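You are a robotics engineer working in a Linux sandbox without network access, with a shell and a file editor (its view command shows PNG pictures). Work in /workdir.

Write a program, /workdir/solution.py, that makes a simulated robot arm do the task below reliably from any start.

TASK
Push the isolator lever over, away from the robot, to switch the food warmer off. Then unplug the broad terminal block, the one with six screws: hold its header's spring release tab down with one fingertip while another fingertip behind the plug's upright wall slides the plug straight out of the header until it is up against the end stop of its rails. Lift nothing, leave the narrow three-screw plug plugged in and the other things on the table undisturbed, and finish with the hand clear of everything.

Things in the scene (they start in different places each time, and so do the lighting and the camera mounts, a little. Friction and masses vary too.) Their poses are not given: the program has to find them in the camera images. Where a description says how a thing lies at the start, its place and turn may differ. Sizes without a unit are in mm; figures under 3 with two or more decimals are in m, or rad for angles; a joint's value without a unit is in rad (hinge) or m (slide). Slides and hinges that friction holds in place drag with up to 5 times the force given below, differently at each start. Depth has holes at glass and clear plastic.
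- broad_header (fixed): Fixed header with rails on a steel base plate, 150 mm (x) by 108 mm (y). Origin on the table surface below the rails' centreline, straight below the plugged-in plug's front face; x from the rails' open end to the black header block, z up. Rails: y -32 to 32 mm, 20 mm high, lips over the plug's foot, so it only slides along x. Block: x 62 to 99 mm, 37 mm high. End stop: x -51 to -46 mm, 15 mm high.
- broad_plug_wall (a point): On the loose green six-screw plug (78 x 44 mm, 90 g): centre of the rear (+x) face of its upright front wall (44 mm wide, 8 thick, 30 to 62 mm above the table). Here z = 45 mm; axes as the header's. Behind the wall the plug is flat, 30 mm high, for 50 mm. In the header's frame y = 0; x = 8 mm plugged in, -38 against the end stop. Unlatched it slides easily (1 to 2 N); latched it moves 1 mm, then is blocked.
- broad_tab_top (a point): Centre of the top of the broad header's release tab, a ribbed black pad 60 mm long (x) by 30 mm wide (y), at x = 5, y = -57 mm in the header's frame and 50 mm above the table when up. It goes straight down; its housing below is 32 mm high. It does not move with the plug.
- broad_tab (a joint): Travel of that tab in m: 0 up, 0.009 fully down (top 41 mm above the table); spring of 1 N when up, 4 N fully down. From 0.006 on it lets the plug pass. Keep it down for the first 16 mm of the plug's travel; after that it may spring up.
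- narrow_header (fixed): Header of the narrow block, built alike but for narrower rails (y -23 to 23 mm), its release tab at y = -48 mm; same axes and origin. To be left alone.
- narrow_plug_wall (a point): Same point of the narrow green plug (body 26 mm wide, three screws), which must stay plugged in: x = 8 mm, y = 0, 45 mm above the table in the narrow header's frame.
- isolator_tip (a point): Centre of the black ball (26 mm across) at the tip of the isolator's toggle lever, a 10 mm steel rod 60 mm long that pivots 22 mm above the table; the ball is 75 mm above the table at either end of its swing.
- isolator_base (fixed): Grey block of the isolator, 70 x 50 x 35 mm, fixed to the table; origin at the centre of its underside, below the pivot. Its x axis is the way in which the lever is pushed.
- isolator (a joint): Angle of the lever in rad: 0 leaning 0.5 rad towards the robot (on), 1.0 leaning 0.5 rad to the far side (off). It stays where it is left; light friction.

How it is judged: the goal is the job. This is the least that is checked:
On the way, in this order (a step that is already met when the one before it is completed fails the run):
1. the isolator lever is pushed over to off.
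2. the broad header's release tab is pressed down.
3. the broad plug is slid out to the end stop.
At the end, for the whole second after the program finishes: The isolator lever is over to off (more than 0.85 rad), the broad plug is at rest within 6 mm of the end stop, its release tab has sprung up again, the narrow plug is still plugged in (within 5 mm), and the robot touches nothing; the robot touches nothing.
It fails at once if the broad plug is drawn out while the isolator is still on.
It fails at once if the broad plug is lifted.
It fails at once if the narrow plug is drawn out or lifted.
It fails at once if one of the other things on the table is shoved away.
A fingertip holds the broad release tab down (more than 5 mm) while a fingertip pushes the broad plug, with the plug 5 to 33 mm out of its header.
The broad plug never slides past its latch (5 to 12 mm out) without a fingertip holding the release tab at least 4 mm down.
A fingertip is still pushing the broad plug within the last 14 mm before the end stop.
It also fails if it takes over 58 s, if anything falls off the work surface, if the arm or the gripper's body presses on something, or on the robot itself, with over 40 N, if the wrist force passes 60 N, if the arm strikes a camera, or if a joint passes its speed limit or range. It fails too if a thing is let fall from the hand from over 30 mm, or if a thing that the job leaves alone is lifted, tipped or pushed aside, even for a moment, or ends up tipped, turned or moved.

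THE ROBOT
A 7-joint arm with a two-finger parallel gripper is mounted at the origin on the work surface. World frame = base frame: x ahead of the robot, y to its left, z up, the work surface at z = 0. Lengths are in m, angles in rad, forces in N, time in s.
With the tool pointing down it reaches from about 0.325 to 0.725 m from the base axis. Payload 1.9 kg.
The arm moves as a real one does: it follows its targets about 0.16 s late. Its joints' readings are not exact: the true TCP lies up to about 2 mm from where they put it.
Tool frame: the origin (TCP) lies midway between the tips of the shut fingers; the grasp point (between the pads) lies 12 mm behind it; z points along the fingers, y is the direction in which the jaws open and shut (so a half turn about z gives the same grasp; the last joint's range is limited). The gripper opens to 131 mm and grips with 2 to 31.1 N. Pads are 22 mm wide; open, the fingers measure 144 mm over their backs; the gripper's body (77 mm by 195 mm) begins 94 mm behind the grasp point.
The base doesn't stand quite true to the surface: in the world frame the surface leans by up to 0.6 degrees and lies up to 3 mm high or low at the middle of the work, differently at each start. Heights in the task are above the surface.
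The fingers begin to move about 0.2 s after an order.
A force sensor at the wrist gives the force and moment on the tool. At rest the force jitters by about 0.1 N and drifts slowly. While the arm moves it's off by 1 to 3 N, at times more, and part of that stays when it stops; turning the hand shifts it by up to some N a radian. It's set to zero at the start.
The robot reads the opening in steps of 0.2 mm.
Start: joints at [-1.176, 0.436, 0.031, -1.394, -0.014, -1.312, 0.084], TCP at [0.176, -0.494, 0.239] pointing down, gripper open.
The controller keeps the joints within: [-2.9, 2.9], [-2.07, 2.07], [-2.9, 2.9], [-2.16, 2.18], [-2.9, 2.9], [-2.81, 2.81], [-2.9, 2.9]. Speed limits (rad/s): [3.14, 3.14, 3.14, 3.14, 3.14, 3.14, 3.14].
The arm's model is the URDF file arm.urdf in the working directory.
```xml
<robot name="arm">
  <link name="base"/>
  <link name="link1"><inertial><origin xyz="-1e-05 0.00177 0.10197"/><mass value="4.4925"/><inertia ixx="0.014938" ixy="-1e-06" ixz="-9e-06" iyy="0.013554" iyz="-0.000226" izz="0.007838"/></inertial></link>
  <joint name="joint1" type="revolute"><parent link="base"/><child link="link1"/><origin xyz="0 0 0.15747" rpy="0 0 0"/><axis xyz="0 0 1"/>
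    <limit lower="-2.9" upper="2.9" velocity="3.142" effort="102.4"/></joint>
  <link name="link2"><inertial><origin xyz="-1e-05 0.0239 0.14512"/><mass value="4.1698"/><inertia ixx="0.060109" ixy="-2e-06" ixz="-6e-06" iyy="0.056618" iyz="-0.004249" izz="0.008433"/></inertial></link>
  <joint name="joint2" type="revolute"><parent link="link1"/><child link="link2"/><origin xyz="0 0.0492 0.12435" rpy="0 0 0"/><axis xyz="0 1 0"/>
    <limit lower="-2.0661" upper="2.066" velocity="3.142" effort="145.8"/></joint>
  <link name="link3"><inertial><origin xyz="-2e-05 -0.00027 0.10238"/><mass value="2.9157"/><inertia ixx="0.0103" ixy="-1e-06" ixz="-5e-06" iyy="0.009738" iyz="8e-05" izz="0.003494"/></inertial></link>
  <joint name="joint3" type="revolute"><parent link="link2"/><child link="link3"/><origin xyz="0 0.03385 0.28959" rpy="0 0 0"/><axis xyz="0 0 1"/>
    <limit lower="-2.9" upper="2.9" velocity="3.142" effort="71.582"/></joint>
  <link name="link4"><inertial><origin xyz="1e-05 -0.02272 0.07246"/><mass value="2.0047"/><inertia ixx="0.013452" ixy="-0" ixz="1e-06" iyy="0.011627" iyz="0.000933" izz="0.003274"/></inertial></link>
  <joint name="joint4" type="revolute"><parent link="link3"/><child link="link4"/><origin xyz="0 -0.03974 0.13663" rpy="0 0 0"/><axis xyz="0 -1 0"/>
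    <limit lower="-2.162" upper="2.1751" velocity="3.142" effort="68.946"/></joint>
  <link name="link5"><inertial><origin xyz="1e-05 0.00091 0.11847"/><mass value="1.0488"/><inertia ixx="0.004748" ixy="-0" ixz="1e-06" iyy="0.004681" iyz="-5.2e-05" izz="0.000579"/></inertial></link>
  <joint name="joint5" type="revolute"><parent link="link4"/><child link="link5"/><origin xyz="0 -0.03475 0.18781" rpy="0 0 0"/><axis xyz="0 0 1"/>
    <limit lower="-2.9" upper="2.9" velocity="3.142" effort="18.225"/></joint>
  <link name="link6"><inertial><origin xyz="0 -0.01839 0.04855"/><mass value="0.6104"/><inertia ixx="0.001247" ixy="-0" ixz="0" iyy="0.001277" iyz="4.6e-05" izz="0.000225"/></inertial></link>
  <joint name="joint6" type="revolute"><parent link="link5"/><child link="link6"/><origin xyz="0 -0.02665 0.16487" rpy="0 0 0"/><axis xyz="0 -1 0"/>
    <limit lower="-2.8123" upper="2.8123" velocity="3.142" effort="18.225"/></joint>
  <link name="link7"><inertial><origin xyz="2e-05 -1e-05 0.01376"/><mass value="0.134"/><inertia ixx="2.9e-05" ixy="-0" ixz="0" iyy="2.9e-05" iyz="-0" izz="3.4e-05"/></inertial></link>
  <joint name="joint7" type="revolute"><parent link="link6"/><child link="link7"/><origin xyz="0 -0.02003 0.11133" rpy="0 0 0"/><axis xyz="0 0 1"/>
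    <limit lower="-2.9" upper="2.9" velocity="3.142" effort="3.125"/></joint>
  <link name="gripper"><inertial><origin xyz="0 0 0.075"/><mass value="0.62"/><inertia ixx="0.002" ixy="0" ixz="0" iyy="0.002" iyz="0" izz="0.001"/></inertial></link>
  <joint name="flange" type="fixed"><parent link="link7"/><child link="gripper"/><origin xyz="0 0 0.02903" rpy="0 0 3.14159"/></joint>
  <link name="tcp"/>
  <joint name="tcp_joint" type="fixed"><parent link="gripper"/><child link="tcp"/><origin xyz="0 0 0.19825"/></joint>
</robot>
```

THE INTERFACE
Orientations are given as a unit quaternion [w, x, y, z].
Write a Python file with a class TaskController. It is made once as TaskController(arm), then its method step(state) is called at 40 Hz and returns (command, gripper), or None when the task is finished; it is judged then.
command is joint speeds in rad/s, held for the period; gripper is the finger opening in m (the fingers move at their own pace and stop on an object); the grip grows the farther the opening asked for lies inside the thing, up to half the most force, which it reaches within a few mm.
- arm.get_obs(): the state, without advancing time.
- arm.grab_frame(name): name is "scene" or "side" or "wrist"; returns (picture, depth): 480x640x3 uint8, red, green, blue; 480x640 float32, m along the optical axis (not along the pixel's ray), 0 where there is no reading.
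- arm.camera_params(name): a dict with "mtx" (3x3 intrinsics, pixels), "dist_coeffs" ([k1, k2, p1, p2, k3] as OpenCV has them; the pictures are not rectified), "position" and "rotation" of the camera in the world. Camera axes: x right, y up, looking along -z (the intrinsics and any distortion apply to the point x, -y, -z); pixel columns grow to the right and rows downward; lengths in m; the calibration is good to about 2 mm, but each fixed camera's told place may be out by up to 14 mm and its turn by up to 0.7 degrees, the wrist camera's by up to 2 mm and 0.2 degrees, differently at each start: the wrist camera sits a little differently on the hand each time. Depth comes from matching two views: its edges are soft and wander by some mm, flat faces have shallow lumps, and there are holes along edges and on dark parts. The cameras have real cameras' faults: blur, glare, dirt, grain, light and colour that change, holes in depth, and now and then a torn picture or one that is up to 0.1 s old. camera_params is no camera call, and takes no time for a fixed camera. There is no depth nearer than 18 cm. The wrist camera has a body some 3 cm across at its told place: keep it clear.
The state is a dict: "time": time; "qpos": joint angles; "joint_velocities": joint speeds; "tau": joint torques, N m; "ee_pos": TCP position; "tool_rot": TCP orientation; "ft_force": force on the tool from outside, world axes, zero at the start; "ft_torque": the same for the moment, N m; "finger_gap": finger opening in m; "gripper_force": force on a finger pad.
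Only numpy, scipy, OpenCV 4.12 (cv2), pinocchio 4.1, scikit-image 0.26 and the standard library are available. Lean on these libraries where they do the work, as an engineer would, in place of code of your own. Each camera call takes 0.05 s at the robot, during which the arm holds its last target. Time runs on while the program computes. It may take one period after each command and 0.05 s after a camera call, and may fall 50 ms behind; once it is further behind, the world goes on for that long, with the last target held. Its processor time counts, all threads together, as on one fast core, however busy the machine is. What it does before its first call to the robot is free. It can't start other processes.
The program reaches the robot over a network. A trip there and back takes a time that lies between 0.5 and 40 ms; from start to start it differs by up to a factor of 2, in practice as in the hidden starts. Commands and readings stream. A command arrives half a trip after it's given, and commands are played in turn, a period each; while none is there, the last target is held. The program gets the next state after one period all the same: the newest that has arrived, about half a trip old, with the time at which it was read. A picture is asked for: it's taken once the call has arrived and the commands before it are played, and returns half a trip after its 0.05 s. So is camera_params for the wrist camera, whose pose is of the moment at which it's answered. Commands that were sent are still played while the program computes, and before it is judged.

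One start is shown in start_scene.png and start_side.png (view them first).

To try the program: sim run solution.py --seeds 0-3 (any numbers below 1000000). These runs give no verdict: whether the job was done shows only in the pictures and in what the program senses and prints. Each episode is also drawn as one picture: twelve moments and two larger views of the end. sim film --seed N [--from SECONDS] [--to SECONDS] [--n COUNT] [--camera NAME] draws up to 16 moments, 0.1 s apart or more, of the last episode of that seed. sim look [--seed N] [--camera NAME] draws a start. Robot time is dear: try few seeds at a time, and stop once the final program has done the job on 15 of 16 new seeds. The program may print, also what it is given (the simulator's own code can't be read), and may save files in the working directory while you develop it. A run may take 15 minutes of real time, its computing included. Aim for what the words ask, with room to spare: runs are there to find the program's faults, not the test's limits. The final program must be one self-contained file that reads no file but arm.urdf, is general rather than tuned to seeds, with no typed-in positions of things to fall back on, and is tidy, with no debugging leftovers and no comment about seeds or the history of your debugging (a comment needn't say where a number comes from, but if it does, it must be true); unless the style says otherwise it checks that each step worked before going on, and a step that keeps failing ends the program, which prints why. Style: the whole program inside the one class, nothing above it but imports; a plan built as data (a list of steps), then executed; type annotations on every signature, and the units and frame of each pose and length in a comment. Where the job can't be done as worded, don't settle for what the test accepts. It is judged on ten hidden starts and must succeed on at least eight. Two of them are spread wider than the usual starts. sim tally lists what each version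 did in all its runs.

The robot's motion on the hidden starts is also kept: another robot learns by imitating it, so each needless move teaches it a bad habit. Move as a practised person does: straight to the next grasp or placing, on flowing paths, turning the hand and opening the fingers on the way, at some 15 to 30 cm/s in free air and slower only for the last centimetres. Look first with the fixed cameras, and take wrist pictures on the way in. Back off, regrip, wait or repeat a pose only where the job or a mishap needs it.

View /workdir/start_scene.png

View /workdir/start_side.png

```bash
cd /workdir; ls -la; cat arm.urdf | head -50; sim --help; nproc; python -V
```

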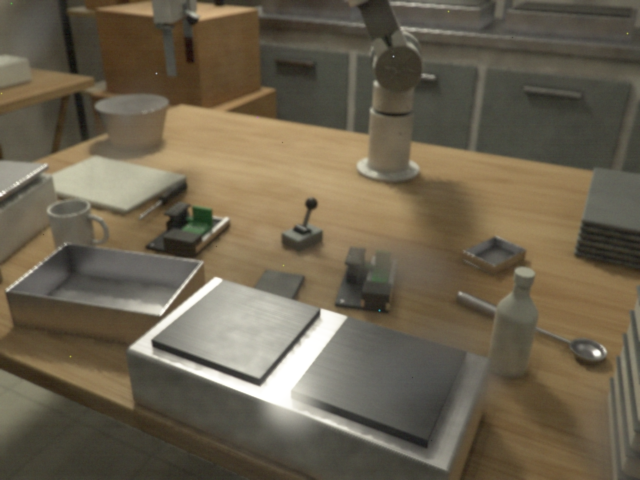

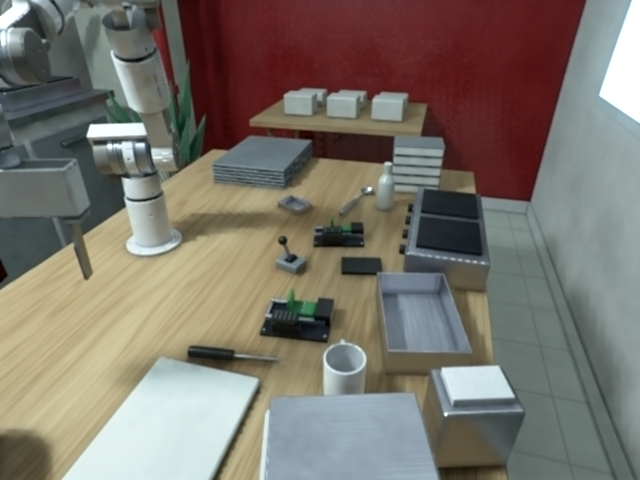

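```text
total 720
drwxr-xr-x  3 agent agent   4096 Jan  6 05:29 .
drwxr-xr-x 23 root  root    4096 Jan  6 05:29 ..
-rw-r--r--  1 agent agent   3476 Jan  1  1970 arm.urdf
drwxr-xr-x  2 agent agent   4096 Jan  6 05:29 pics
-rw-r--r--  1 agent agent 366644 Jan  1  1970 start_scene.png
-rw-r--r--  1 agent agent 349825 Jan  1  1970 start_side.png
<robot name="arm">
  <link name="base"/>
  <link name="link1"><inertial><origin xyz="-1e-05 0.00177 0.10197"/><mass value="4.4925"/><inertia ixx="0.014938" ixy="-1e-06" ixz="-9e-06" iyy="0.013554" iyz="-0.000226" izz="0.007838"/></inertial></link>
  <joint name="joint1" type="revolute"><parent link="base"/><child link="link1"/><origin xyz="0 0 0.15747" rpy="0 0 0"/><axis xyz="0 0 1"/>
    <limit lower="-2.9" upper="2.9" velocity="3.142" effort="102.4"/></joint>
  <link name="link2"><inertial><origin xyz="-1e-05 0.0239 0.14512"/><mass value="4.1698"/><inertia ixx="0.060109" ixy="-2e-06" ixz="-6e-06" iyy="0.056618" iyz="-0.004249" izz="0.008433"/></inertial></link>
  <joint name="joint2" type="revolute"><parent link="link1"/><child link="link2"/><origin xyz="0 0.0492 0.12435" rpy="0 0 0"/><axis xyz="0 1 0"/>
    <limit lower="-2.0661" upper="2.066" velocity="3.142" effort="145.8"/></joint>
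  <link name="link3"><inertial><origin xyz="-2e-05 -0.00027 0.10238"/><mass value="2.9157"/><inertia ixx="0.0103" ixy="-1e-06" ixz="-5e-06" iyy="0.009738" iyz="8e-05" izz="0.003494"/></inertial></link>
  <joint name="joint3" type="revolute"><parent link="link2"/><child link="link3"/><origin xyz="0 0.03385 0.28959" rpy="0 0 0"/><axis xyz="0 0 1"/>
    <limit lower="-2.9" upper="2.9" velocity="3.142" effort="71.582"/></joint>
  <link name="link4"><inertial><origin xyz="1e-05 -0.02272 0.07246"/><mass value="2.0047"/><inertia ixx="0.013452" ixy="-0" ixz="1e-06" iyy="0.011627" iyz="0.000933" izz="0.003274"/></inertial></link>
  <joint name="joint4" type="revolute"><parent link="link3"/><child link="link4"/><origin xyz="0 -0.03974 0.13663" rpy="0 0 0"/><axis xyz="0 -1 0"/>
    <limit lower="-2.162" upper="2.1751" velocity="3.142" effort="68.946"/></joint>
  <link name="link5"><inertial><origin xyz="1e-05 0.00091 0.11847"/><mass value="1.0488"/><inertia ixx="0.004748" ixy="-0" ixz="1e-06" iyy="0.004681" iyz="-5.2e-05" izz="0.000579"/></inertial></link>
  <joint name="joint5" type="revolute"><parent link="link4"/><child link="link5"/><origin xyz="0 -0.03475 0.18781" rpy="0 0 0"/><axis xyz="0 0 1"/>
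    <limit lower="-2.9" upper="2.9" velocity="3.142" effort="18.225"/></joint>
  <link name="link6"><inertial><origin xyz="0 -0.01839 0.04855"/><mass value="0.6104"/><inertia ixx="0.001247" ixy="-0" ixz="0" iyy="0.001277" iyz="4.6e-05" izz="0.000225"/></inertial></link>
  <joint name="joint6" type="revolute"><parent link="link5"/><child link="link6"/><origin xyz="0 -0.02665 0.16487" rpy="0 0 0"/><axis xyz="0 -1 0"/>
    <limit lower="-2.8123" upper="2.8123" velocity="3.142" effort="18.225"/></joint>
  <link name="link7"><inertial><origin xyz="2e-05 -1e-05 0.01376"/><mass value="0.134"/><inertia ixx="2.9e-05" ixy="-0" ixz="0" iyy="2.9e-05" iyz="-0" izz="3.4e-05"/></inertial></link>
  <joint name="joint7" type="revolute"><parent link="link6"/><child link="link7"/><origin xyz="0 -0.02003 0.11133" rpy="0 0 0"/><axis xyz="0 0 1"/>
    <limit lower="-2.9" upper="2.9" velocity="3.142" effort="3.125"/></joint>
  <link name="gripper"><inertial><origin xyz="0 0 0.075"/><mass value="0.62"/><inertia ixx="0.002" ixy="0" ixz="0" iyy="0.002" iyz="0" izz="0.001"/></inertial></link>
  <joint name="flange" type="fixed"><parent link="link7"/><child link="gripper"/><origin xyz="0 0 0.02903" rpy="0 0 3.14159"/></joint>
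  <link name="tcp"/>
  <joint name="tcp_joint" type="fixed"><parent link="gripper"/><child link="tcp"/><origin xyz="0 0 0.19825"/></joint>
</robot>usage: sim [-h] {run,look,film,tally} ...

positional arguments:
  {run,look,film,tally}

options:
  -h, --help            show this help message and exit
4
Python 3.13.15
```

```bash
cd /workdir; sim run --help; sim look --help; sim film --help; ls pics; for s in 1 2 3 4; do sim look --seed $s; done
```

```text
usage: sim run [-h] [--seeds SEEDS] [--film] program

positional arguments:
  program

options:
  -h, --help     show this help message and exit
  --seeds SEEDS
  --film
usage: sim look [-h] [--seed SEED] [--camera CAMERA]

options:
  -h, --help       show this help message and exit
  --seed SEED
  --camera CAMERA
usage: sim film [-h] [--seed SEED] [--from START] [--to STOP] [--n N]
                [--camera CAMERA]

options:
  -h, --help       show this help message and exit
  --seed SEED
  --from START
  --to STOP
  --n N
  --camera CAMERA
picture: /workdir/pics/look_1.png
picture: /workdir/pics/look_2.png
picture: /workdir/pics/look_3.png
picture: /workdir/pics/look_4.png
```

View /workdir/pics/look_1.png

View /workdir/pics/look_2.png

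View /workdir/pics/look_3.png

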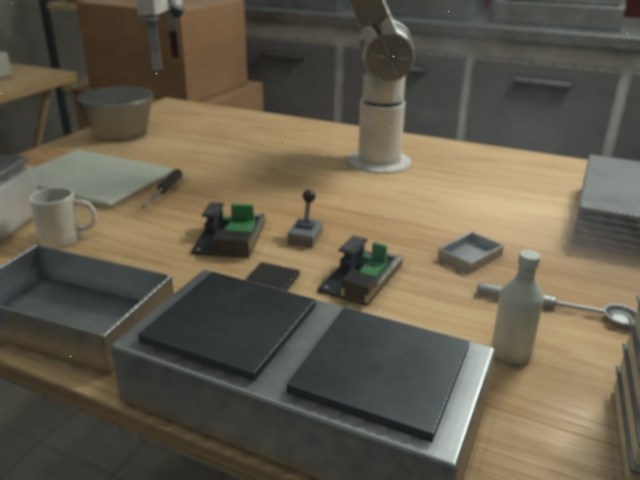

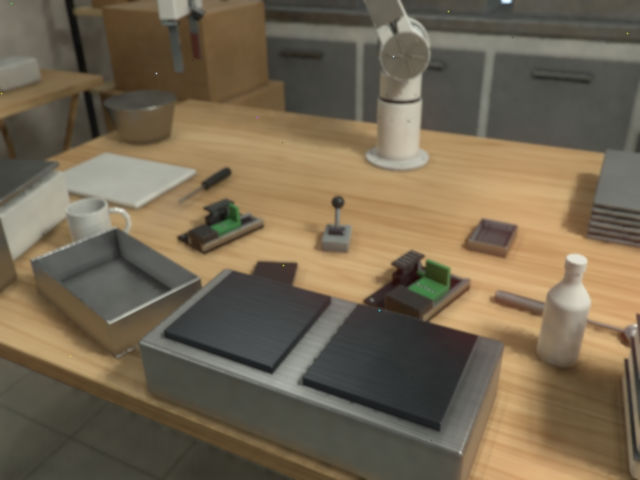

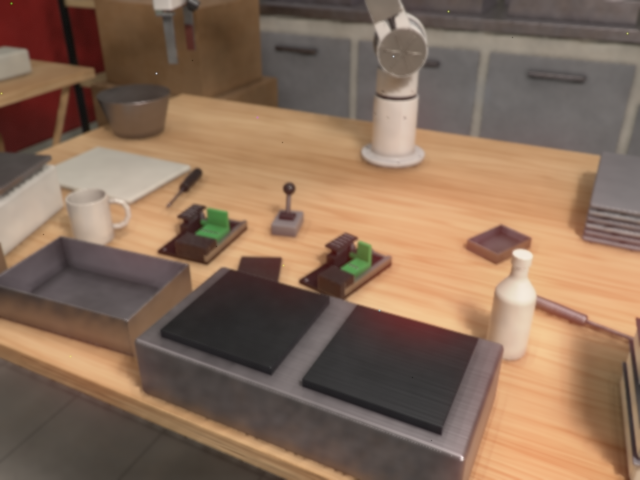

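```bash
cd /workdir; mkdir -p data; cat > grab.py <<'E'
import numpy as np, pickle, glob, time
class TaskController:
    def __init__(s, arm):
        s.arm=arm
    def step(s, st):
        d={'st':st}
        for n in ['scene','side','wrist']:
            d[n]=[s.arm.grab_frame(n) for _ in range(2)]
            d[n+'_p']=s.arm.camera_params(n)
        k=len(glob.glob('data/f_*.pkl'))
        import hashlib
        h=hashlib.md5(np.array(d['scene_p']['position']).tobytes()).hexdigest()[:6]
        pickle.dump(d,open(f'data/f_{h}.pkl','wb'))
        print(h, st, {n:d[n+'_p'] for n in ['scene','side','wrist']}, s.arm.get_obs()['time'])
        return None
E
time sim run grab.py --seeds 0-1; ls data
```

```text
seed 0: ran (1.62 s)
  peaks (forces smoothed over 0.04 s; joint_speed as a share of its limit): {'wrist_N': 0.19, 'joint_speed': 0.0}
  printed:
    81648f {'time': 0.0, 'qpos': array([-1.17625079,  0.44481565,  0.03282131, -1.39999609, -0.01182237,
           -1.31248037,  0.0837126 ]), 'joint_velocities': array([-0.00292631, -0.01094763, -0.00497198,  0.00535552, -0.00121417,
            0.00414636,  0.00022106]), 'tau': array([-9.33791553e-02, -2.42450736e+01, -1.64834703e+00,  8.79989883e+00,
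           -6.43432737e-01,  1.13239766e-03,  1.95727327e-02]), 'ee_pos': array([ 0.17644859, -0.49113574,  0.23146224]), 'tool_rot': array([-0.00508913,  0.81757934, -0.57576242, -0.00597936]), 'ft_force': array([0., 0., 0.]), 'ft_torque': array([-0.00135259, -0.0008749 , -0.00203451]), 'gripper_force': 0.0, 'finger_gap': 0.131272} {'scene': {'mtx': array([[606.        ,   0.        , 311.15333333],
           [  0.        , 605.32      , 223.03333333],
           [  0.        ,   0.        ,   1.        ]]), 'dist_coeffs': array([0., 0., 0., 0., 0.]), 'position': array([1.3569201 , 0.46780611, 0.59106545]), 'rotation': array([0.44448741, 0.27526272, 0.43304167, 0.73425901])}, 'side': {'mtx': array([[423.28,   0.  , 319.5 ],
           [  0.  , 423.28, 239.5 ],
           [  0.  ,   0.  ,   1.  ]]), 'dist_coeffs': array([-0.05,  0.06,  0.  ,  0.  ,  0.  ]), 'position': array([ 0.78036854, -0.93599054,  0.62018082]), 'rotation': array([0.85084852, 0.50755242, 0.0669956 , 0.11814791])}, 'wrist': {'mtx': array([[463.71,   0.  , 320.42],
           [  0.  , 463.77, 239.98],
           [  0.  ,   0.  ,   1.  ]]), 'dist_coeffs': array([ 6.880e-03, -5.563e-02, -2.800e-04,  6.000e-05,  3.767e-02]), 'position': array([ 0.20041128, -0.56199623,  0.4098298 ]), 'rotation': array([-0.16938524,  0.02202249, -0.12858045,  0.97687805])}} 0.3167
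seed 1: ran (1.61 s)
  peaks (forces smoothed over 0.04 s; joint_speed as a share of its limit): {'wrist_N': 0.18, 'joint_speed': 0.0}
  printed:
    61b144 {'time': 0.0, 'qpos': array([-1.17639242,  0.44485001,  0.03268861, -1.39999592, -0.01184795,
           -1.31238038,  0.08369433]), 'joint_velocities': array([-0.00191914, -0.00985017,  0.00066086,  0.00744542, -0.00059505,
            0.00231806,  0.00102159]), 'tau': array([ 1.63773043e-01, -2.42943303e+01, -1.50743518e+00,  8.81319453e+00,
           -6.19506472e-01,  7.61911620e-03,  1.93742638e-02]), 'ee_pos': array([ 0.17631961, -0.49120682,  0.23145122]), 'tool_rot': array([-0.00503902,  0.81751134, -0.57585949, -0.00597144]), 'ft_force': array([0., 0., 0.]), 'ft_torque': array([ 0.00200767, -0.00459346,  0.00135902]), 'gripper_force': 0.0, 'finger_gap': 0.131272} {'scene': {'mtx': array([[606.        ,   0.        , 311.15333333],
           [  0.        , 605.32      , 223.03333333],
           [  0.        ,   0.        ,   1.        ]]), 'dist_coeffs': array([0., 0., 0., 0., 0.]), 'position': array([1.36750343, 0.45230547, 0.53264093]), 'rotation': array([0.45111281, 0.28474087, 0.44067497, 0.72195944])}, 'side': {'mtx': array([[423.28,   0.  , 319.5 ],
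           [  0.  , 423.28, 239.5 ],
           [  0.  ,   0.  ,   1.  ]]), 'dist_coeffs': array([-0.05,  0.06,  0.  ,  0.  ,  0.  ]), 'position': array([ 0.78533181, -0.91867641,  0.63646174]), 'rotation': array([0.85900274, 0.49602297, 0.07842975, 0.09962065])}, 'wrist': {'mtx': array([[463.71,   0.  , 320.42],
           [  0.  , 463.77, 239.98],
           [  0.  ,   0.  ,   1.  ]]), 'dist_coeffs': array([ 6.880e-03, -5.563e-02, -2.800e-04,  6.000e-05,  3.767e-02]), 'position': array([ 0.20026897, -0.56205618,  0.40982991]), 'rotation': array([-0.16925827,  0.02203688, -0.12854551,  0.97690433])}} 0.3083
2 run
f_61b144.pkl
f_81648f.pkl

real	0m5.482s
user	0m0.029s
sys	0m0.009s
```

```bash
cd /workdir; cat > u.py <<'E'
import numpy as np, pickle, cv2
from scipy.spatial.transform import Rotation as Ro
def Rq(q): return Ro.from_quat(q,scalar_first=True).as_matrix()
def cloud(dep,p):
    v,u=np.mgrid[:480,:640]
    n=cv2.undistortPoints(np.stack([u,v],-1).reshape(-1,1,2).astype(np.float64),p['mtx'],p['dist_coeffs']).reshape(480,640,2)
    P=np.dstack([n[...,0]*dep,-n[...,1]*dep,-dep])
    return P@Rq(p['rotation']).T+p['position']
def hm(z,ok,lo=-.01,hi=.09):
    c=cv2.applyColorMap(np.clip((z-lo)/(hi-lo)*255,0,255).astype(np.uint8),cv2.COLORMAP_TURBO); c[~ok]=0; return c
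E
python - <<'E'
from u import *
d=pickle.load(open('data/f_81648f.pkl','rb'))
R=Rq(d['st']['tool_rot']);print(R)
print(R.T@(d['wrist_p']['position']-d['st']['ee_pos']));print(R.T@Rq(d['wrist_p']['rotation']))
rows=[]
for n in ['scene','side','wrist']:
    im,dep=d[n][0];P=cloud(dep,d[n+'_p'])
    rows.append(np.hstack([im[...,::-1],hm(P[...,2],dep>0)]))
cv2.imwrite('a.png',np.vstack(rows))
E
```

View /workdir/a.png

```text
[[ 0.33692376 -0.94152378 -0.00391695]
 [-0.94140206 -0.33694347  0.01520692]
 [-0.01563747 -0.00143615 -0.9998767 ]]
[ 0.0719926   0.00105838 -0.179517  ]
[[-3.78373794e-04  9.69891193e-01  2.43538356e-01]
 [ 9.99999526e-01  5.85595526e-04 -7.78482420e-04]
 [-8.97658215e-04  2.43537946e-01 -9.69890954e-01]]
```

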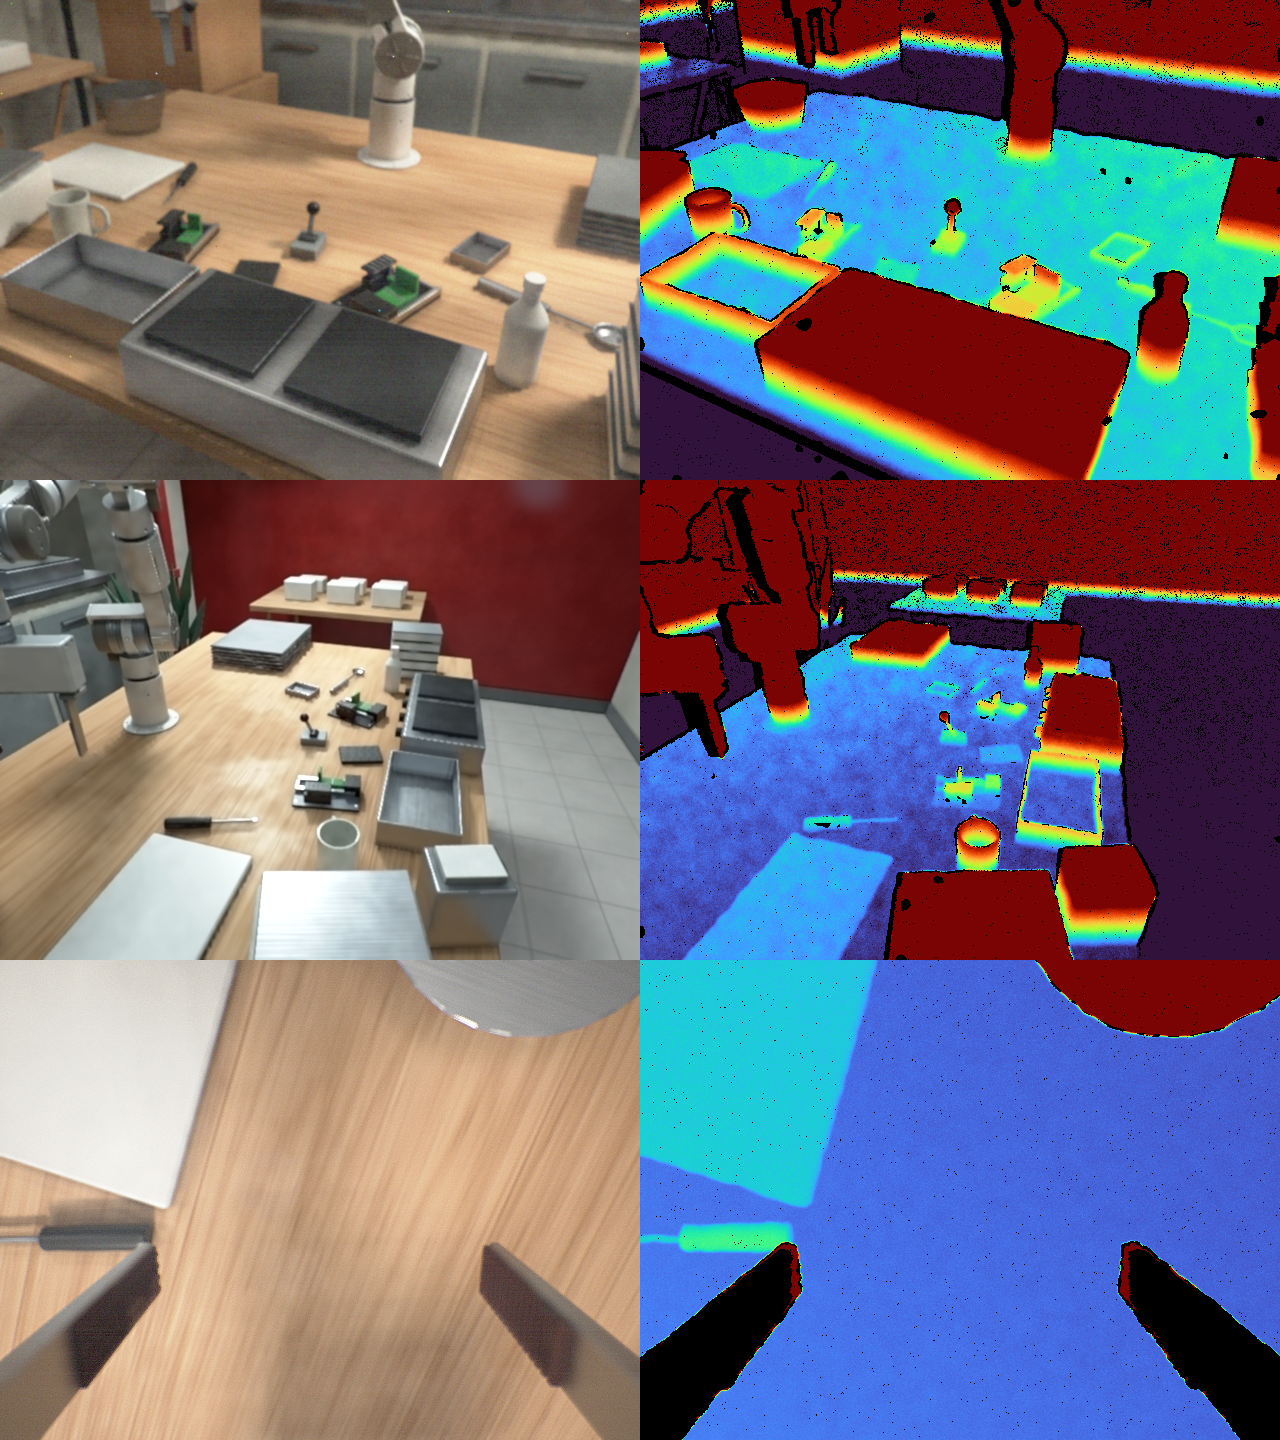

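```bash
cd /workdir; sim run grab.py --seeds 2-13 | grep -E "^seed|^    [0-9a-f]{6} " | cut -c1-30 | tee log0.txt
cat >> u.py <<'E'
def level(P,ok):
    m=ok&(P[...,0]>.15)&(P[...,0]<.75)&(abs(P[...,1])<.45)&(abs(P[...,2])<.05)
    Q=P[m][::7];A=np.c_[Q[:,:2],np.ones(len(Q))];c=np.array([0,0,np.percentile(Q[:,2],35)])
    for t in [.015,.008,.005,.004]:
        k=abs(Q[:,2]-A@c)<t;c=np.linalg.lstsq(A[k],Q[k,2],rcond=None)[0]
    return c
E
python - <<'E'
from u import *
import glob
hs=['81648f','61b144']+[l.split()[0] for l in open('log0.txt') if l.startswith('    ')]
import os
for i,h in enumerate(hs): os.rename(f'data/f_{h}.pkl',f'data/s{i}.pkl')
rows=[]
for i in range(14):
  d=pickle.load(open(f'data/s{i}.pkl','rb'));r=[]
  for n in ['scene','side']:
    im,dep=d[n][0];P=cloud(dep,d[n+'_p']);c=level(P,dep>0);P[...,2]-=P[...,0]*c[0]+P[...,1]*c[1]+c[2]
    Q=P[dep>0];C=im[dep>0];o=np.argsort(Q[:,2]);Q=Q[o];C=C[o]
    u=((.45-Q[:,1])/.0025).astype(int);v=((.8-Q[:,0])/.0025).astype(int);k=(u>=0)&(u<360)&(v>=0)&(v<200)&(Q[:,2]<.25)
    H=np.full((200,360),-1.);H[v[k],u[k]]=Q[k,2];I=np.zeros((200,360,3),np.uint8);I[v[k],u[k]]=C[k][:,::-1]
    r+=[I,hm(H,H>-1,hi=.12)]
  rows.append(np.hstack(r))
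cv2.imwrite('a.png',np.vstack(rows[:7]));cv2.imwrite('b.png',np.vstack(rows[7:]))
E
```

View /workdir/a.png

View /workdir/b.png

```text
seed 2: ran (1.62 s)
    e90cae {'time': 0.0, 'qpos
seed 3: ran (1.62 s)
    258bfd {'time': 0.0, 'qpos
seed 4: ran (1.61 s)
    8783d9 {'time': 0.0, 'qpos
seed 5: ran (1.62 s)
    0a38eb {'time': 0.0, 'qpos
seed 6: ran (1.62 s)
    b6c261 {'time': 0.0, 'qpos
seed 7: ran (1.62 s)
    b76e9b {'time': 0.0, 'qpos
seed 8: ran (1.62 s)
    634f5d {'time': 0.0, 'qpos
seed 9: ran (1.61 s)
    4a0ffa {'time': 0.0, 'qpos
seed 10: ran (1.62 s)
    159ed0 {'time': 0.0, 'qpos
seed 11: ran (1.62 s)
    52917d {'time': 0.0, 'qpos
seed 12: ran (1.62 s)
    83b676 {'time': 0.0, 'qpos
seed 13: ran (1.61 s)
    5b8de1 {'time': 0.0, 'qpos
```

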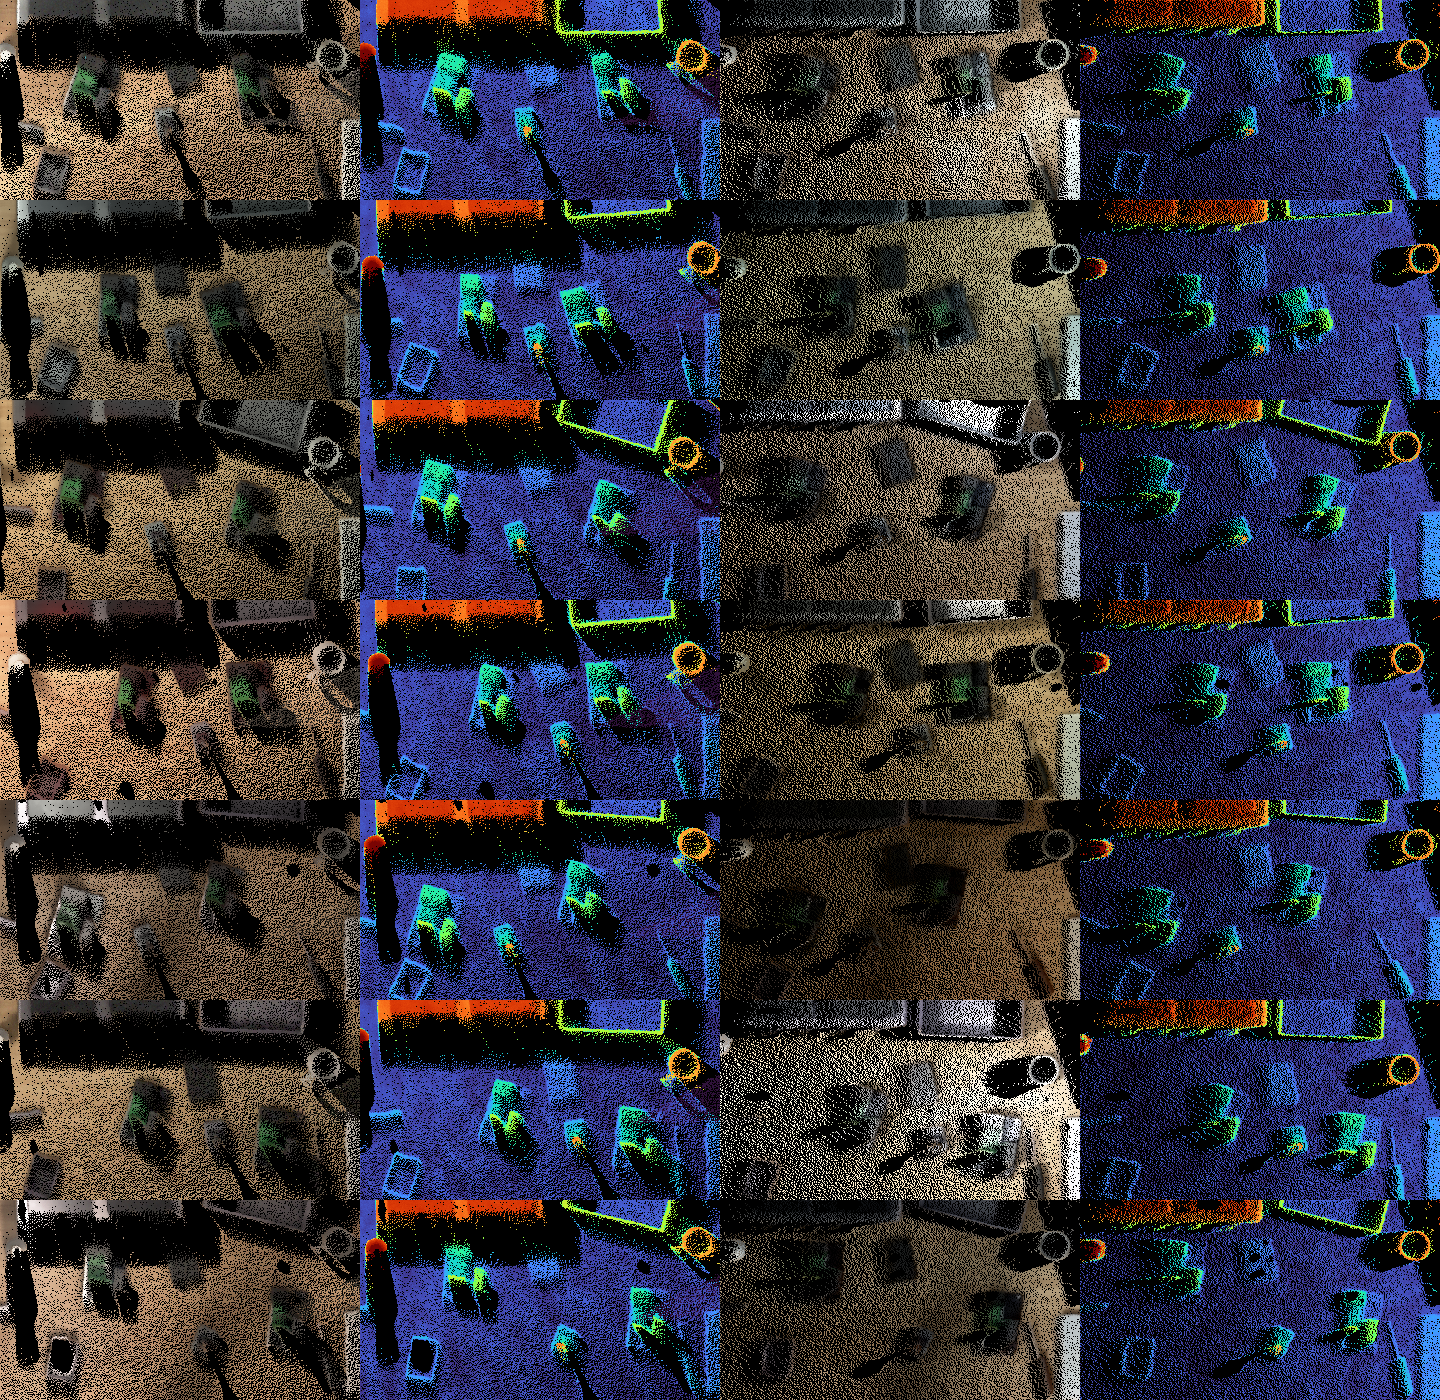

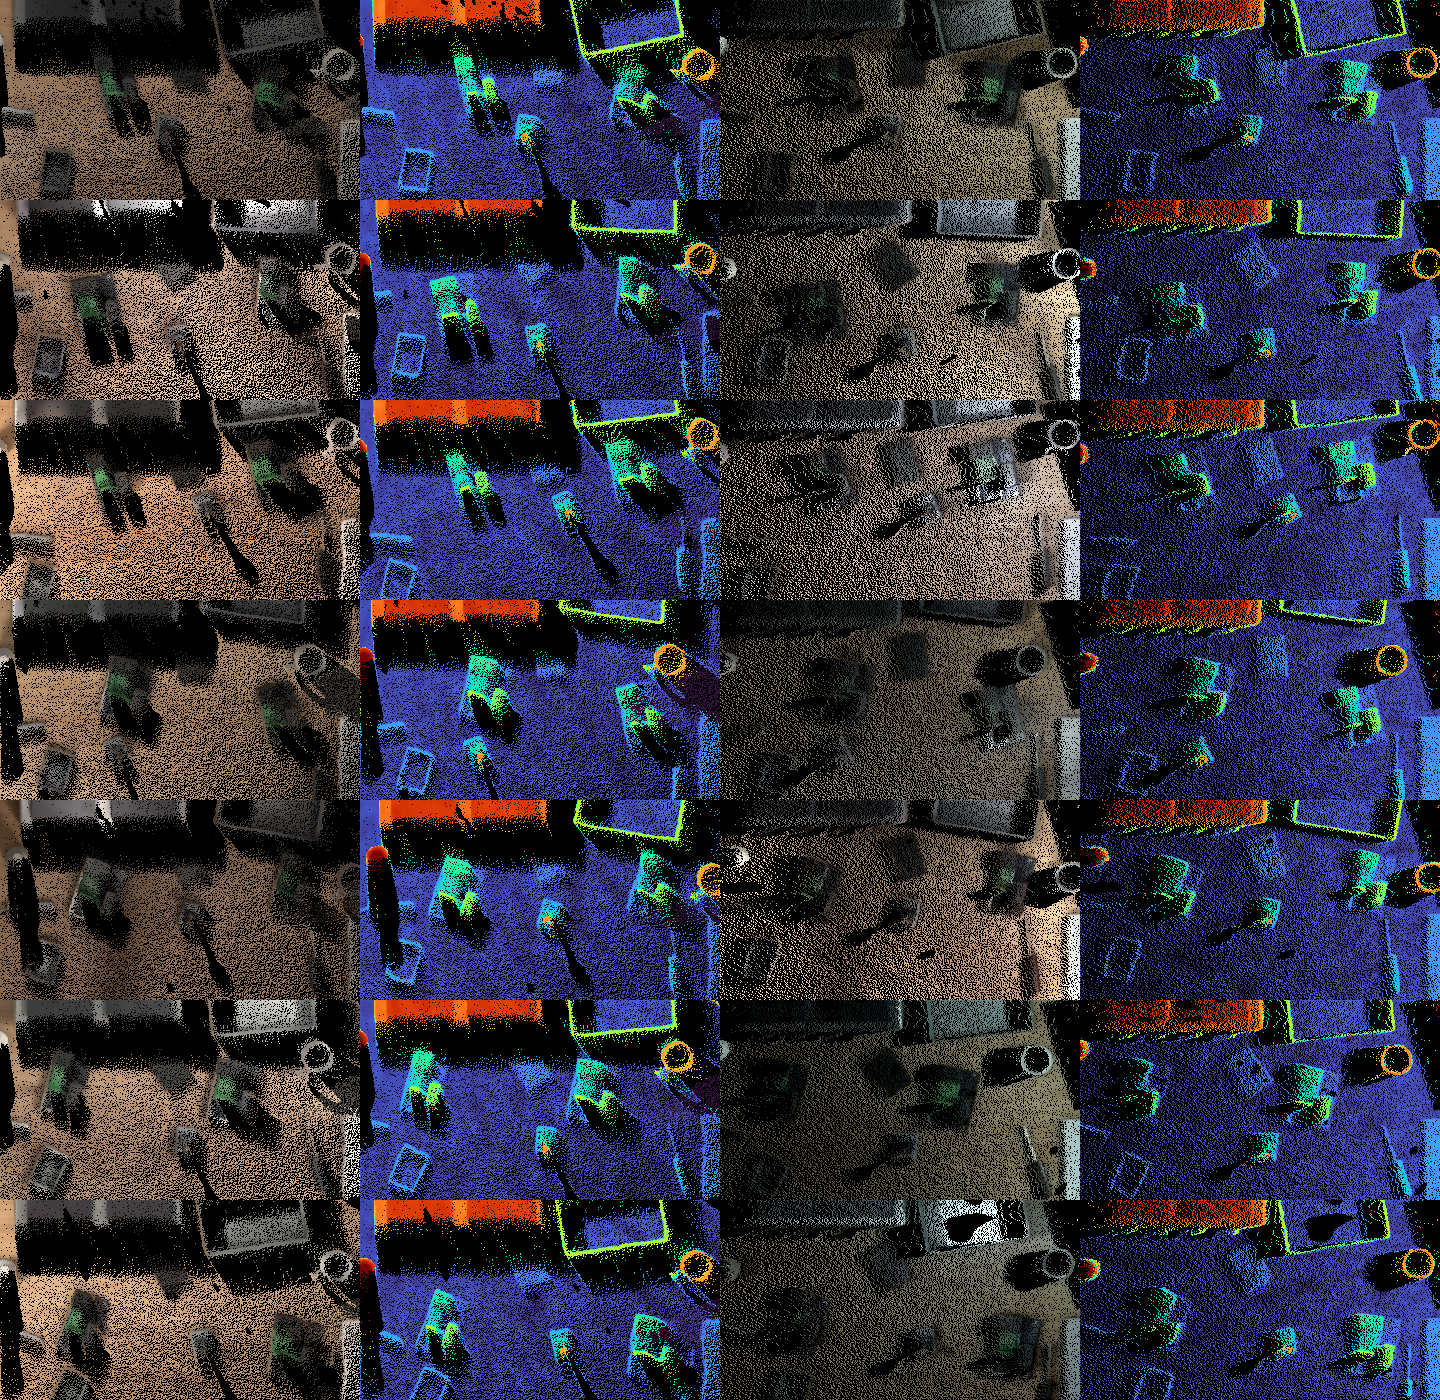

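```bash
cd /workdir; cat > ex.py <<'E'
import numpy as np, pickle, pinocchio as pin
class TaskController:
    def __init__(s, arm):
        s.arm=arm; s.m=pin.buildModelFromUrdf('arm.urdf'); s.d=s.m.createData(); s.f=s.m.getFrameId('tcp'); s.g=None; s.log=[]; s.pics=[]
    def ik(s,q,p,yaw):
        R=pin.rpy.rpyToMatrix(np.pi,0,yaw);q=q.copy()
        for _ in range(3):
            J=pin.computeFrameJacobian(s.m,s.d,q,s.f,pin.LOCAL_WORLD_ALIGNED);M=pin.updateFramePlacement(s.m,s.d,s.f)
            e=np.r_[p-M.translation,pin.log3(R@M.rotation.T)]
            k=[0,1,3,4,5,6];q[k]+=np.linalg.solve(J[:,k],e)
        return q
    def run(s):
        q=s.st['qpos'].copy();p=s.st['ee_pos'].copy();yaw=-1.227
        for tgt,T,g in [((.54,-.17,.15,0),2.2,.131),((.42,.04,.14,0),1.4,.006),((.54,.21,.13,-.2),1.3,.131),((.57,.19,.11,-.2),.6,.05)]:
            a=np.r_[p,yaw];b=np.array(tgt);n=int(T*40)
            for i in range(1,n+30):
                u=min(i/n,1);x=a+(b-a)*(10*u**3-15*u**4+6*u**5)
                qn=s.ik(q,x[:3],x[3]);v=(qn-q)*40;q=qn
                if i==1 and T>2: v=np.clip(v,-1,1)
                s.log.append((s.st,q,v,x));yield v,g
            p=b[:3];yaw=b[3]
            t0=s.arm.get_obs()['time'];f=s.arm.grab_frame('wrist');t1=s.arm.get_obs()['time'];c=s.arm.camera_params('wrist');print(t0,t1,s.arm.get_obs()['time'])
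            s.pics.append((f,c,s.st))
        pickle.dump((s.log,s.pics),open('data/ex.pkl','wb'))
    def step(s, st):
        s.st=st
        if s.g is None: s.g=s.run()
        return next(s.g,None)
E
sim run ex.py --seeds 0
python - <<'E'
from u import *
log,pics=pickle.load(open('data/ex.pkl','rb'))
rows=[]
for (im,dep),c,st in pics:
    P=cloud(dep,c);print(level(P,dep>0),st['ee_pos'],Rq(st['tool_rot']).T@(c['position']-st['ee_pos']),st['finger_gap'])
    rows.append(np.hstack([im[...,::-1],hm(P[...,2],dep>0)]))
cv2.imwrite('a.png',np.vstack(rows))
np.set_printoptions(precision=4,suppress=True,linewidth=200)
for st,q,v,x in log[::8]: print(round(st['time'],3),(st['qpos']-q),(st['ee_pos']-x[:3])*1000,st['ft_force'].round(1),st['finger_gap'])
E
```

View /workdir/a.png

```text
seed 0: ran (9.92 s)
  peaks (forces smoothed over 0.04 s; joint_speed as a share of its limit): {'wrist_N': 0.7, 'joint_speed': 0.27}
  printed:
    2.925 2.975 2.975
    5.1 5.1583 5.1583
    7.1833 7.2333 7.2333
    8.5583 8.6167 8.6167
seed 0 drawn, picture: /workdir/pics/film_15_0.png
1 run
[0.00124315 0.00949454 0.0051648 ] [ 0.54357815 -0.17252518  0.15742522] [ 0.07199817  0.00103638 -0.17957497] 0.131028
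[0.00023071 0.00962344 0.00479397] [0.42484486 0.03959439 0.14603465] [ 0.07199099  0.00102662 -0.17952667] 0.0060999999999999995
[-0.00093634  0.01094633  0.00455573] [0.54449005 0.21049163 0.13738261] [ 0.07198345  0.00103436 -0.17961657] 0.131028
[-0.00029011  0.01069356  0.00427147] [0.57475087 0.19030999 0.11776606] [ 0.07199894  0.00107865 -0.17955561] 0.05002
0.0 [-0.0014  0.0122  0.      0.019   0.0025 -0.0223 -0.0022] [-0.0052 -0.0046  0.0012] [0. 0. 0.] 0.131272
0.2 [-0.0083  0.003  -0.0005  0.0136 -0.0002 -0.0094  0.0021] [-3.3806 -3.9465  3.1062] [-0.7  0.8  0.3] 0.131272
0.4 [-0.0346  0.0052 -0.0014  0.0328 -0.0018 -0.0157  0.0121] [-14.1488 -14.9692   8.5932] [-1.2 -0.2  0.5] 0.131028
0.6 [-0.0718  0.0104 -0.0016  0.0531 -0.0025 -0.0281  0.0221] [-27.8734 -28.0467  12.8026] [-1.9 -0.4 -0. ] 0.131028
0.8 [-0.1105  0.0051 -0.0016  0.0555 -0.0029 -0.035   0.0281] [-40.5776 -40.1597  16.0911] [-2.3  0.1 -1. ] 0.131028
1.0 [-0.1376 -0.0143 -0.0016  0.0342 -0.0024 -0.0326  0.0313] [-48.6309 -48.374   18.3257] [-1.7  0.1 -1.2] 0.131028
1.2 [-0.1413 -0.0418 -0.0014 -0.0021 -0.001  -0.0216  0.0363] [-50.0816 -50.7346  19.9318] [-1.5  1.2 -0.6] 0.131028
1.4 [-0.121  -0.06   -0.0011 -0.0379  0.0004 -0.0063  0.0423] [-45.7711 -45.8294  18.2797] [-3.7  1.5 -0.9] 0.131028
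1.6 [-0.0868 -0.0618 -0.0007 -0.0528  0.0005  0.0062  0.0422] [-35.1776 -35.9791  15.7636] [-4.3  0.2  0.6] 0.131028
1.8 [-0.0503 -0.0478 -0.0005 -0.0437  0.0001  0.0109  0.0317] [-20.9454 -22.7771  12.2103] [-5.7 -0.8 -0.6] 0.131028
2.0 [-0.0199 -0.0268 -0.0004 -0.0191 -0.0008  0.0067  0.0151] [ -7.0361 -10.1805   8.95  ] [-4.8 -2.2  0.1] 0.131028
2.2 [-0.0035 -0.0122 -0.0008  0.0013 -0.0016  0.0015  0.0028] [ 1.743  -3.4226  7.4469] [-5.7 -2.4 -0.1] 0.131028
2.4 [-0.0011 -0.0098 -0.0017  0.0056 -0.002   0.0002  0.0002] [ 3.2116 -3.0065  7.5763] [-5.5 -2.3 -0.3] 0.131028
2.6 [-0.0006 -0.0094 -0.0016  0.0061 -0.002   0.0001 -0.    ] [ 3.4627 -2.7712  7.5374] [-5.5 -2.4 -0.2] 0.131028
2.8 [-0.0002 -0.0092 -0.0017  0.0062 -0.002   0.0001 -0.    ] [ 3.5538 -2.5773  7.4504] [-5.3 -2.4 -0.3] 0.131028
3.05 [-0.0011 -0.0079 -0.0016  0.0085 -0.002  -0.001  -0.001 ] [ 3.9866 -3.1756  7.4497] [-5.3 -2.5 -0.2] 0.131028
3.25 [-0.0188  0.0144 -0.0018  0.0468 -0.0027 -0.018  -0.0186] [ 10.6713 -15.2889   7.2838] [-5.  -3.   0.1] 0.12224399999999999
3.45 [-0.0514  0.0438 -0.002   0.1    -0.0041 -0.0411 -0.0513] [ 21.8725 -34.7437   8.4402] [-5.4 -2.9  0.9] 0.081252
3.65 [-0.0836  0.0569 -0.002   0.1226 -0.0045 -0.0496 -0.0837] [ 30.4954 -47.7945   9.5133] [-6.  -3.  -0.9] 0.038308
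3.85 [-0.0963  0.0457 -0.002   0.1035 -0.0041 -0.0403 -0.097 ] [ 31.3353 -46.7358   9.9819] [-3.9 -2.7  0.2] 0.00732
4.05 [-0.0748  0.021  -0.0019  0.0633 -0.0032 -0.0236 -0.0767] [ 23.81   -32.2133   9.527 ] [-5.1 -2.3  0.3] 0.0060999999999999995
4.25 [-0.0295 -0.0019 -0.0017  0.0262 -0.0024 -0.0086 -0.0324] [ 12.4603 -12.1357   8.5611] [-5.5 -2.9  0.5] 0.0060999999999999995
4.45 [-0.0031 -0.0097 -0.0019  0.0089 -0.0022 -0.0011 -0.0041] [ 5.9301 -1.7417  6.8341] [-5.1 -2.  -0.5] 0.0060999999999999995
4.65 [-0.0011 -0.0096 -0.002   0.0068 -0.0022 -0.     -0.0003] [ 5.1144 -1.0447  6.2086] [-5.1 -2.4 -0.1] 0.0060999999999999995
4.85 [-0.0006 -0.0096 -0.0016  0.0065 -0.002   0.0001 -0.    ] [ 4.917  -0.6632  6.0708] [-5.3 -2.6 -0.2] 0.0060999999999999995
5.05 [-0.0002 -0.0096 -0.0015  0.0064 -0.0019  0.0001  0.    ] [ 4.8499 -0.4373  6.0434] [-5.4 -2.5 -0.1] 0.0060999999999999995
5.308 [-0.0067 -0.0148 -0.0015 -0.0013 -0.0017  0.0021 -0.0104] [ 2.3993 -3.6625  6.0395] [-5.3 -2.7 -0.2] 0.0060999999999999995
5.508 [-0.0368 -0.042  -0.0018 -0.0396 -0.0005  0.0128 -0.0577] [ -8.8641 -19.3982   6.8833] [-6.  -3.5  0.4] 0.02928
5.708 [-0.061  -0.0735 -0.0017 -0.0886  0.0009  0.0301 -0.1014] [-20.2901 -35.7182   8.0024] [-5.  -4.2  1. ] 0.07198
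5.908 [-0.0598 -0.0881 -0.0012 -0.12    0.0013  0.0459 -0.1072] [-24.2019 -40.8693   8.171 ] [-4.4 -3.1  0.5] 0.114924
6.108 [-0.0398 -0.0734 -0.0002 -0.1063  0.0009  0.0454 -0.0778] [-18.3437 -30.851    6.9152] [-4.5 -1.3  0.3] 0.13078399999999998
6.308 [-0.0153 -0.0356  0.0005 -0.0485  0.0002  0.0241 -0.0336] [ -6.516  -12.0738   4.8871] [-5.8 -2.3 -0.2] 0.131028
6.508 [-0.0011 -0.0087  0.0004 -0.0019 -0.0009  0.004  -0.0048] [1.8961 0.1065 4.4604] [-5.7 -1.7 -0.4] 0.131028
6.708 [-0.0004 -0.008  -0.0008  0.0052 -0.0017  0.0004 -0.0003] [4.0103 0.4771 6.4884] [-4.7 -1.5 -0.1] 0.131028
6.908 [-0.0004 -0.0082 -0.0012  0.0059 -0.0018  0.0001  0.    ] [4.3047 0.3939 6.8492] [-5.  -1.3 -0.2] 0.131028
7.108 [-0.0002 -0.0089 -0.0014  0.0062 -0.0018  0.0001  0.    ] [4.4835 0.46   7.3105] [-5.  -1.3 -0.2] 0.131028
7.358 [ 0.0053 -0.0158 -0.0014  0.0005 -0.0016 -0.0009  0.0054] [1.4308 2.6109 9.5363] [-4.8 -1.5 -0.2] 0.131028
7.558 [ 0.0252 -0.0421 -0.0011 -0.0211 -0.0008 -0.0036  0.0233] [-9.3122 11.0695 18.1584] [-4.7 -0.8 -0.1] 0.112728
7.758 [ 0.013  -0.0269 -0.0017 -0.0119 -0.0016 -0.0009  0.0141] [-3.5828  5.3031 12.4888] [-5.  -1.2  0.4] 0.070516
7.958 [ 0.0004 -0.0098 -0.0017  0.0045 -0.0019 -0.0001  0.0015] [3.9324 0.1261 7.5296] [-4.8 -1.5 -0.2] 0.050508
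8.158 [ 0.0003 -0.0096 -0.0017  0.0062 -0.0018 -0.      0.0001] [4.6992 0.4289 7.9685] [-4.8 -1.5 -0.1] 0.05002
8.358 [ 0.0003 -0.0095 -0.0017  0.0063 -0.0018  0.     -0.    ] [4.7416 0.4632 7.9253] [-4.8 -1.8  0. ] 0.05002
```

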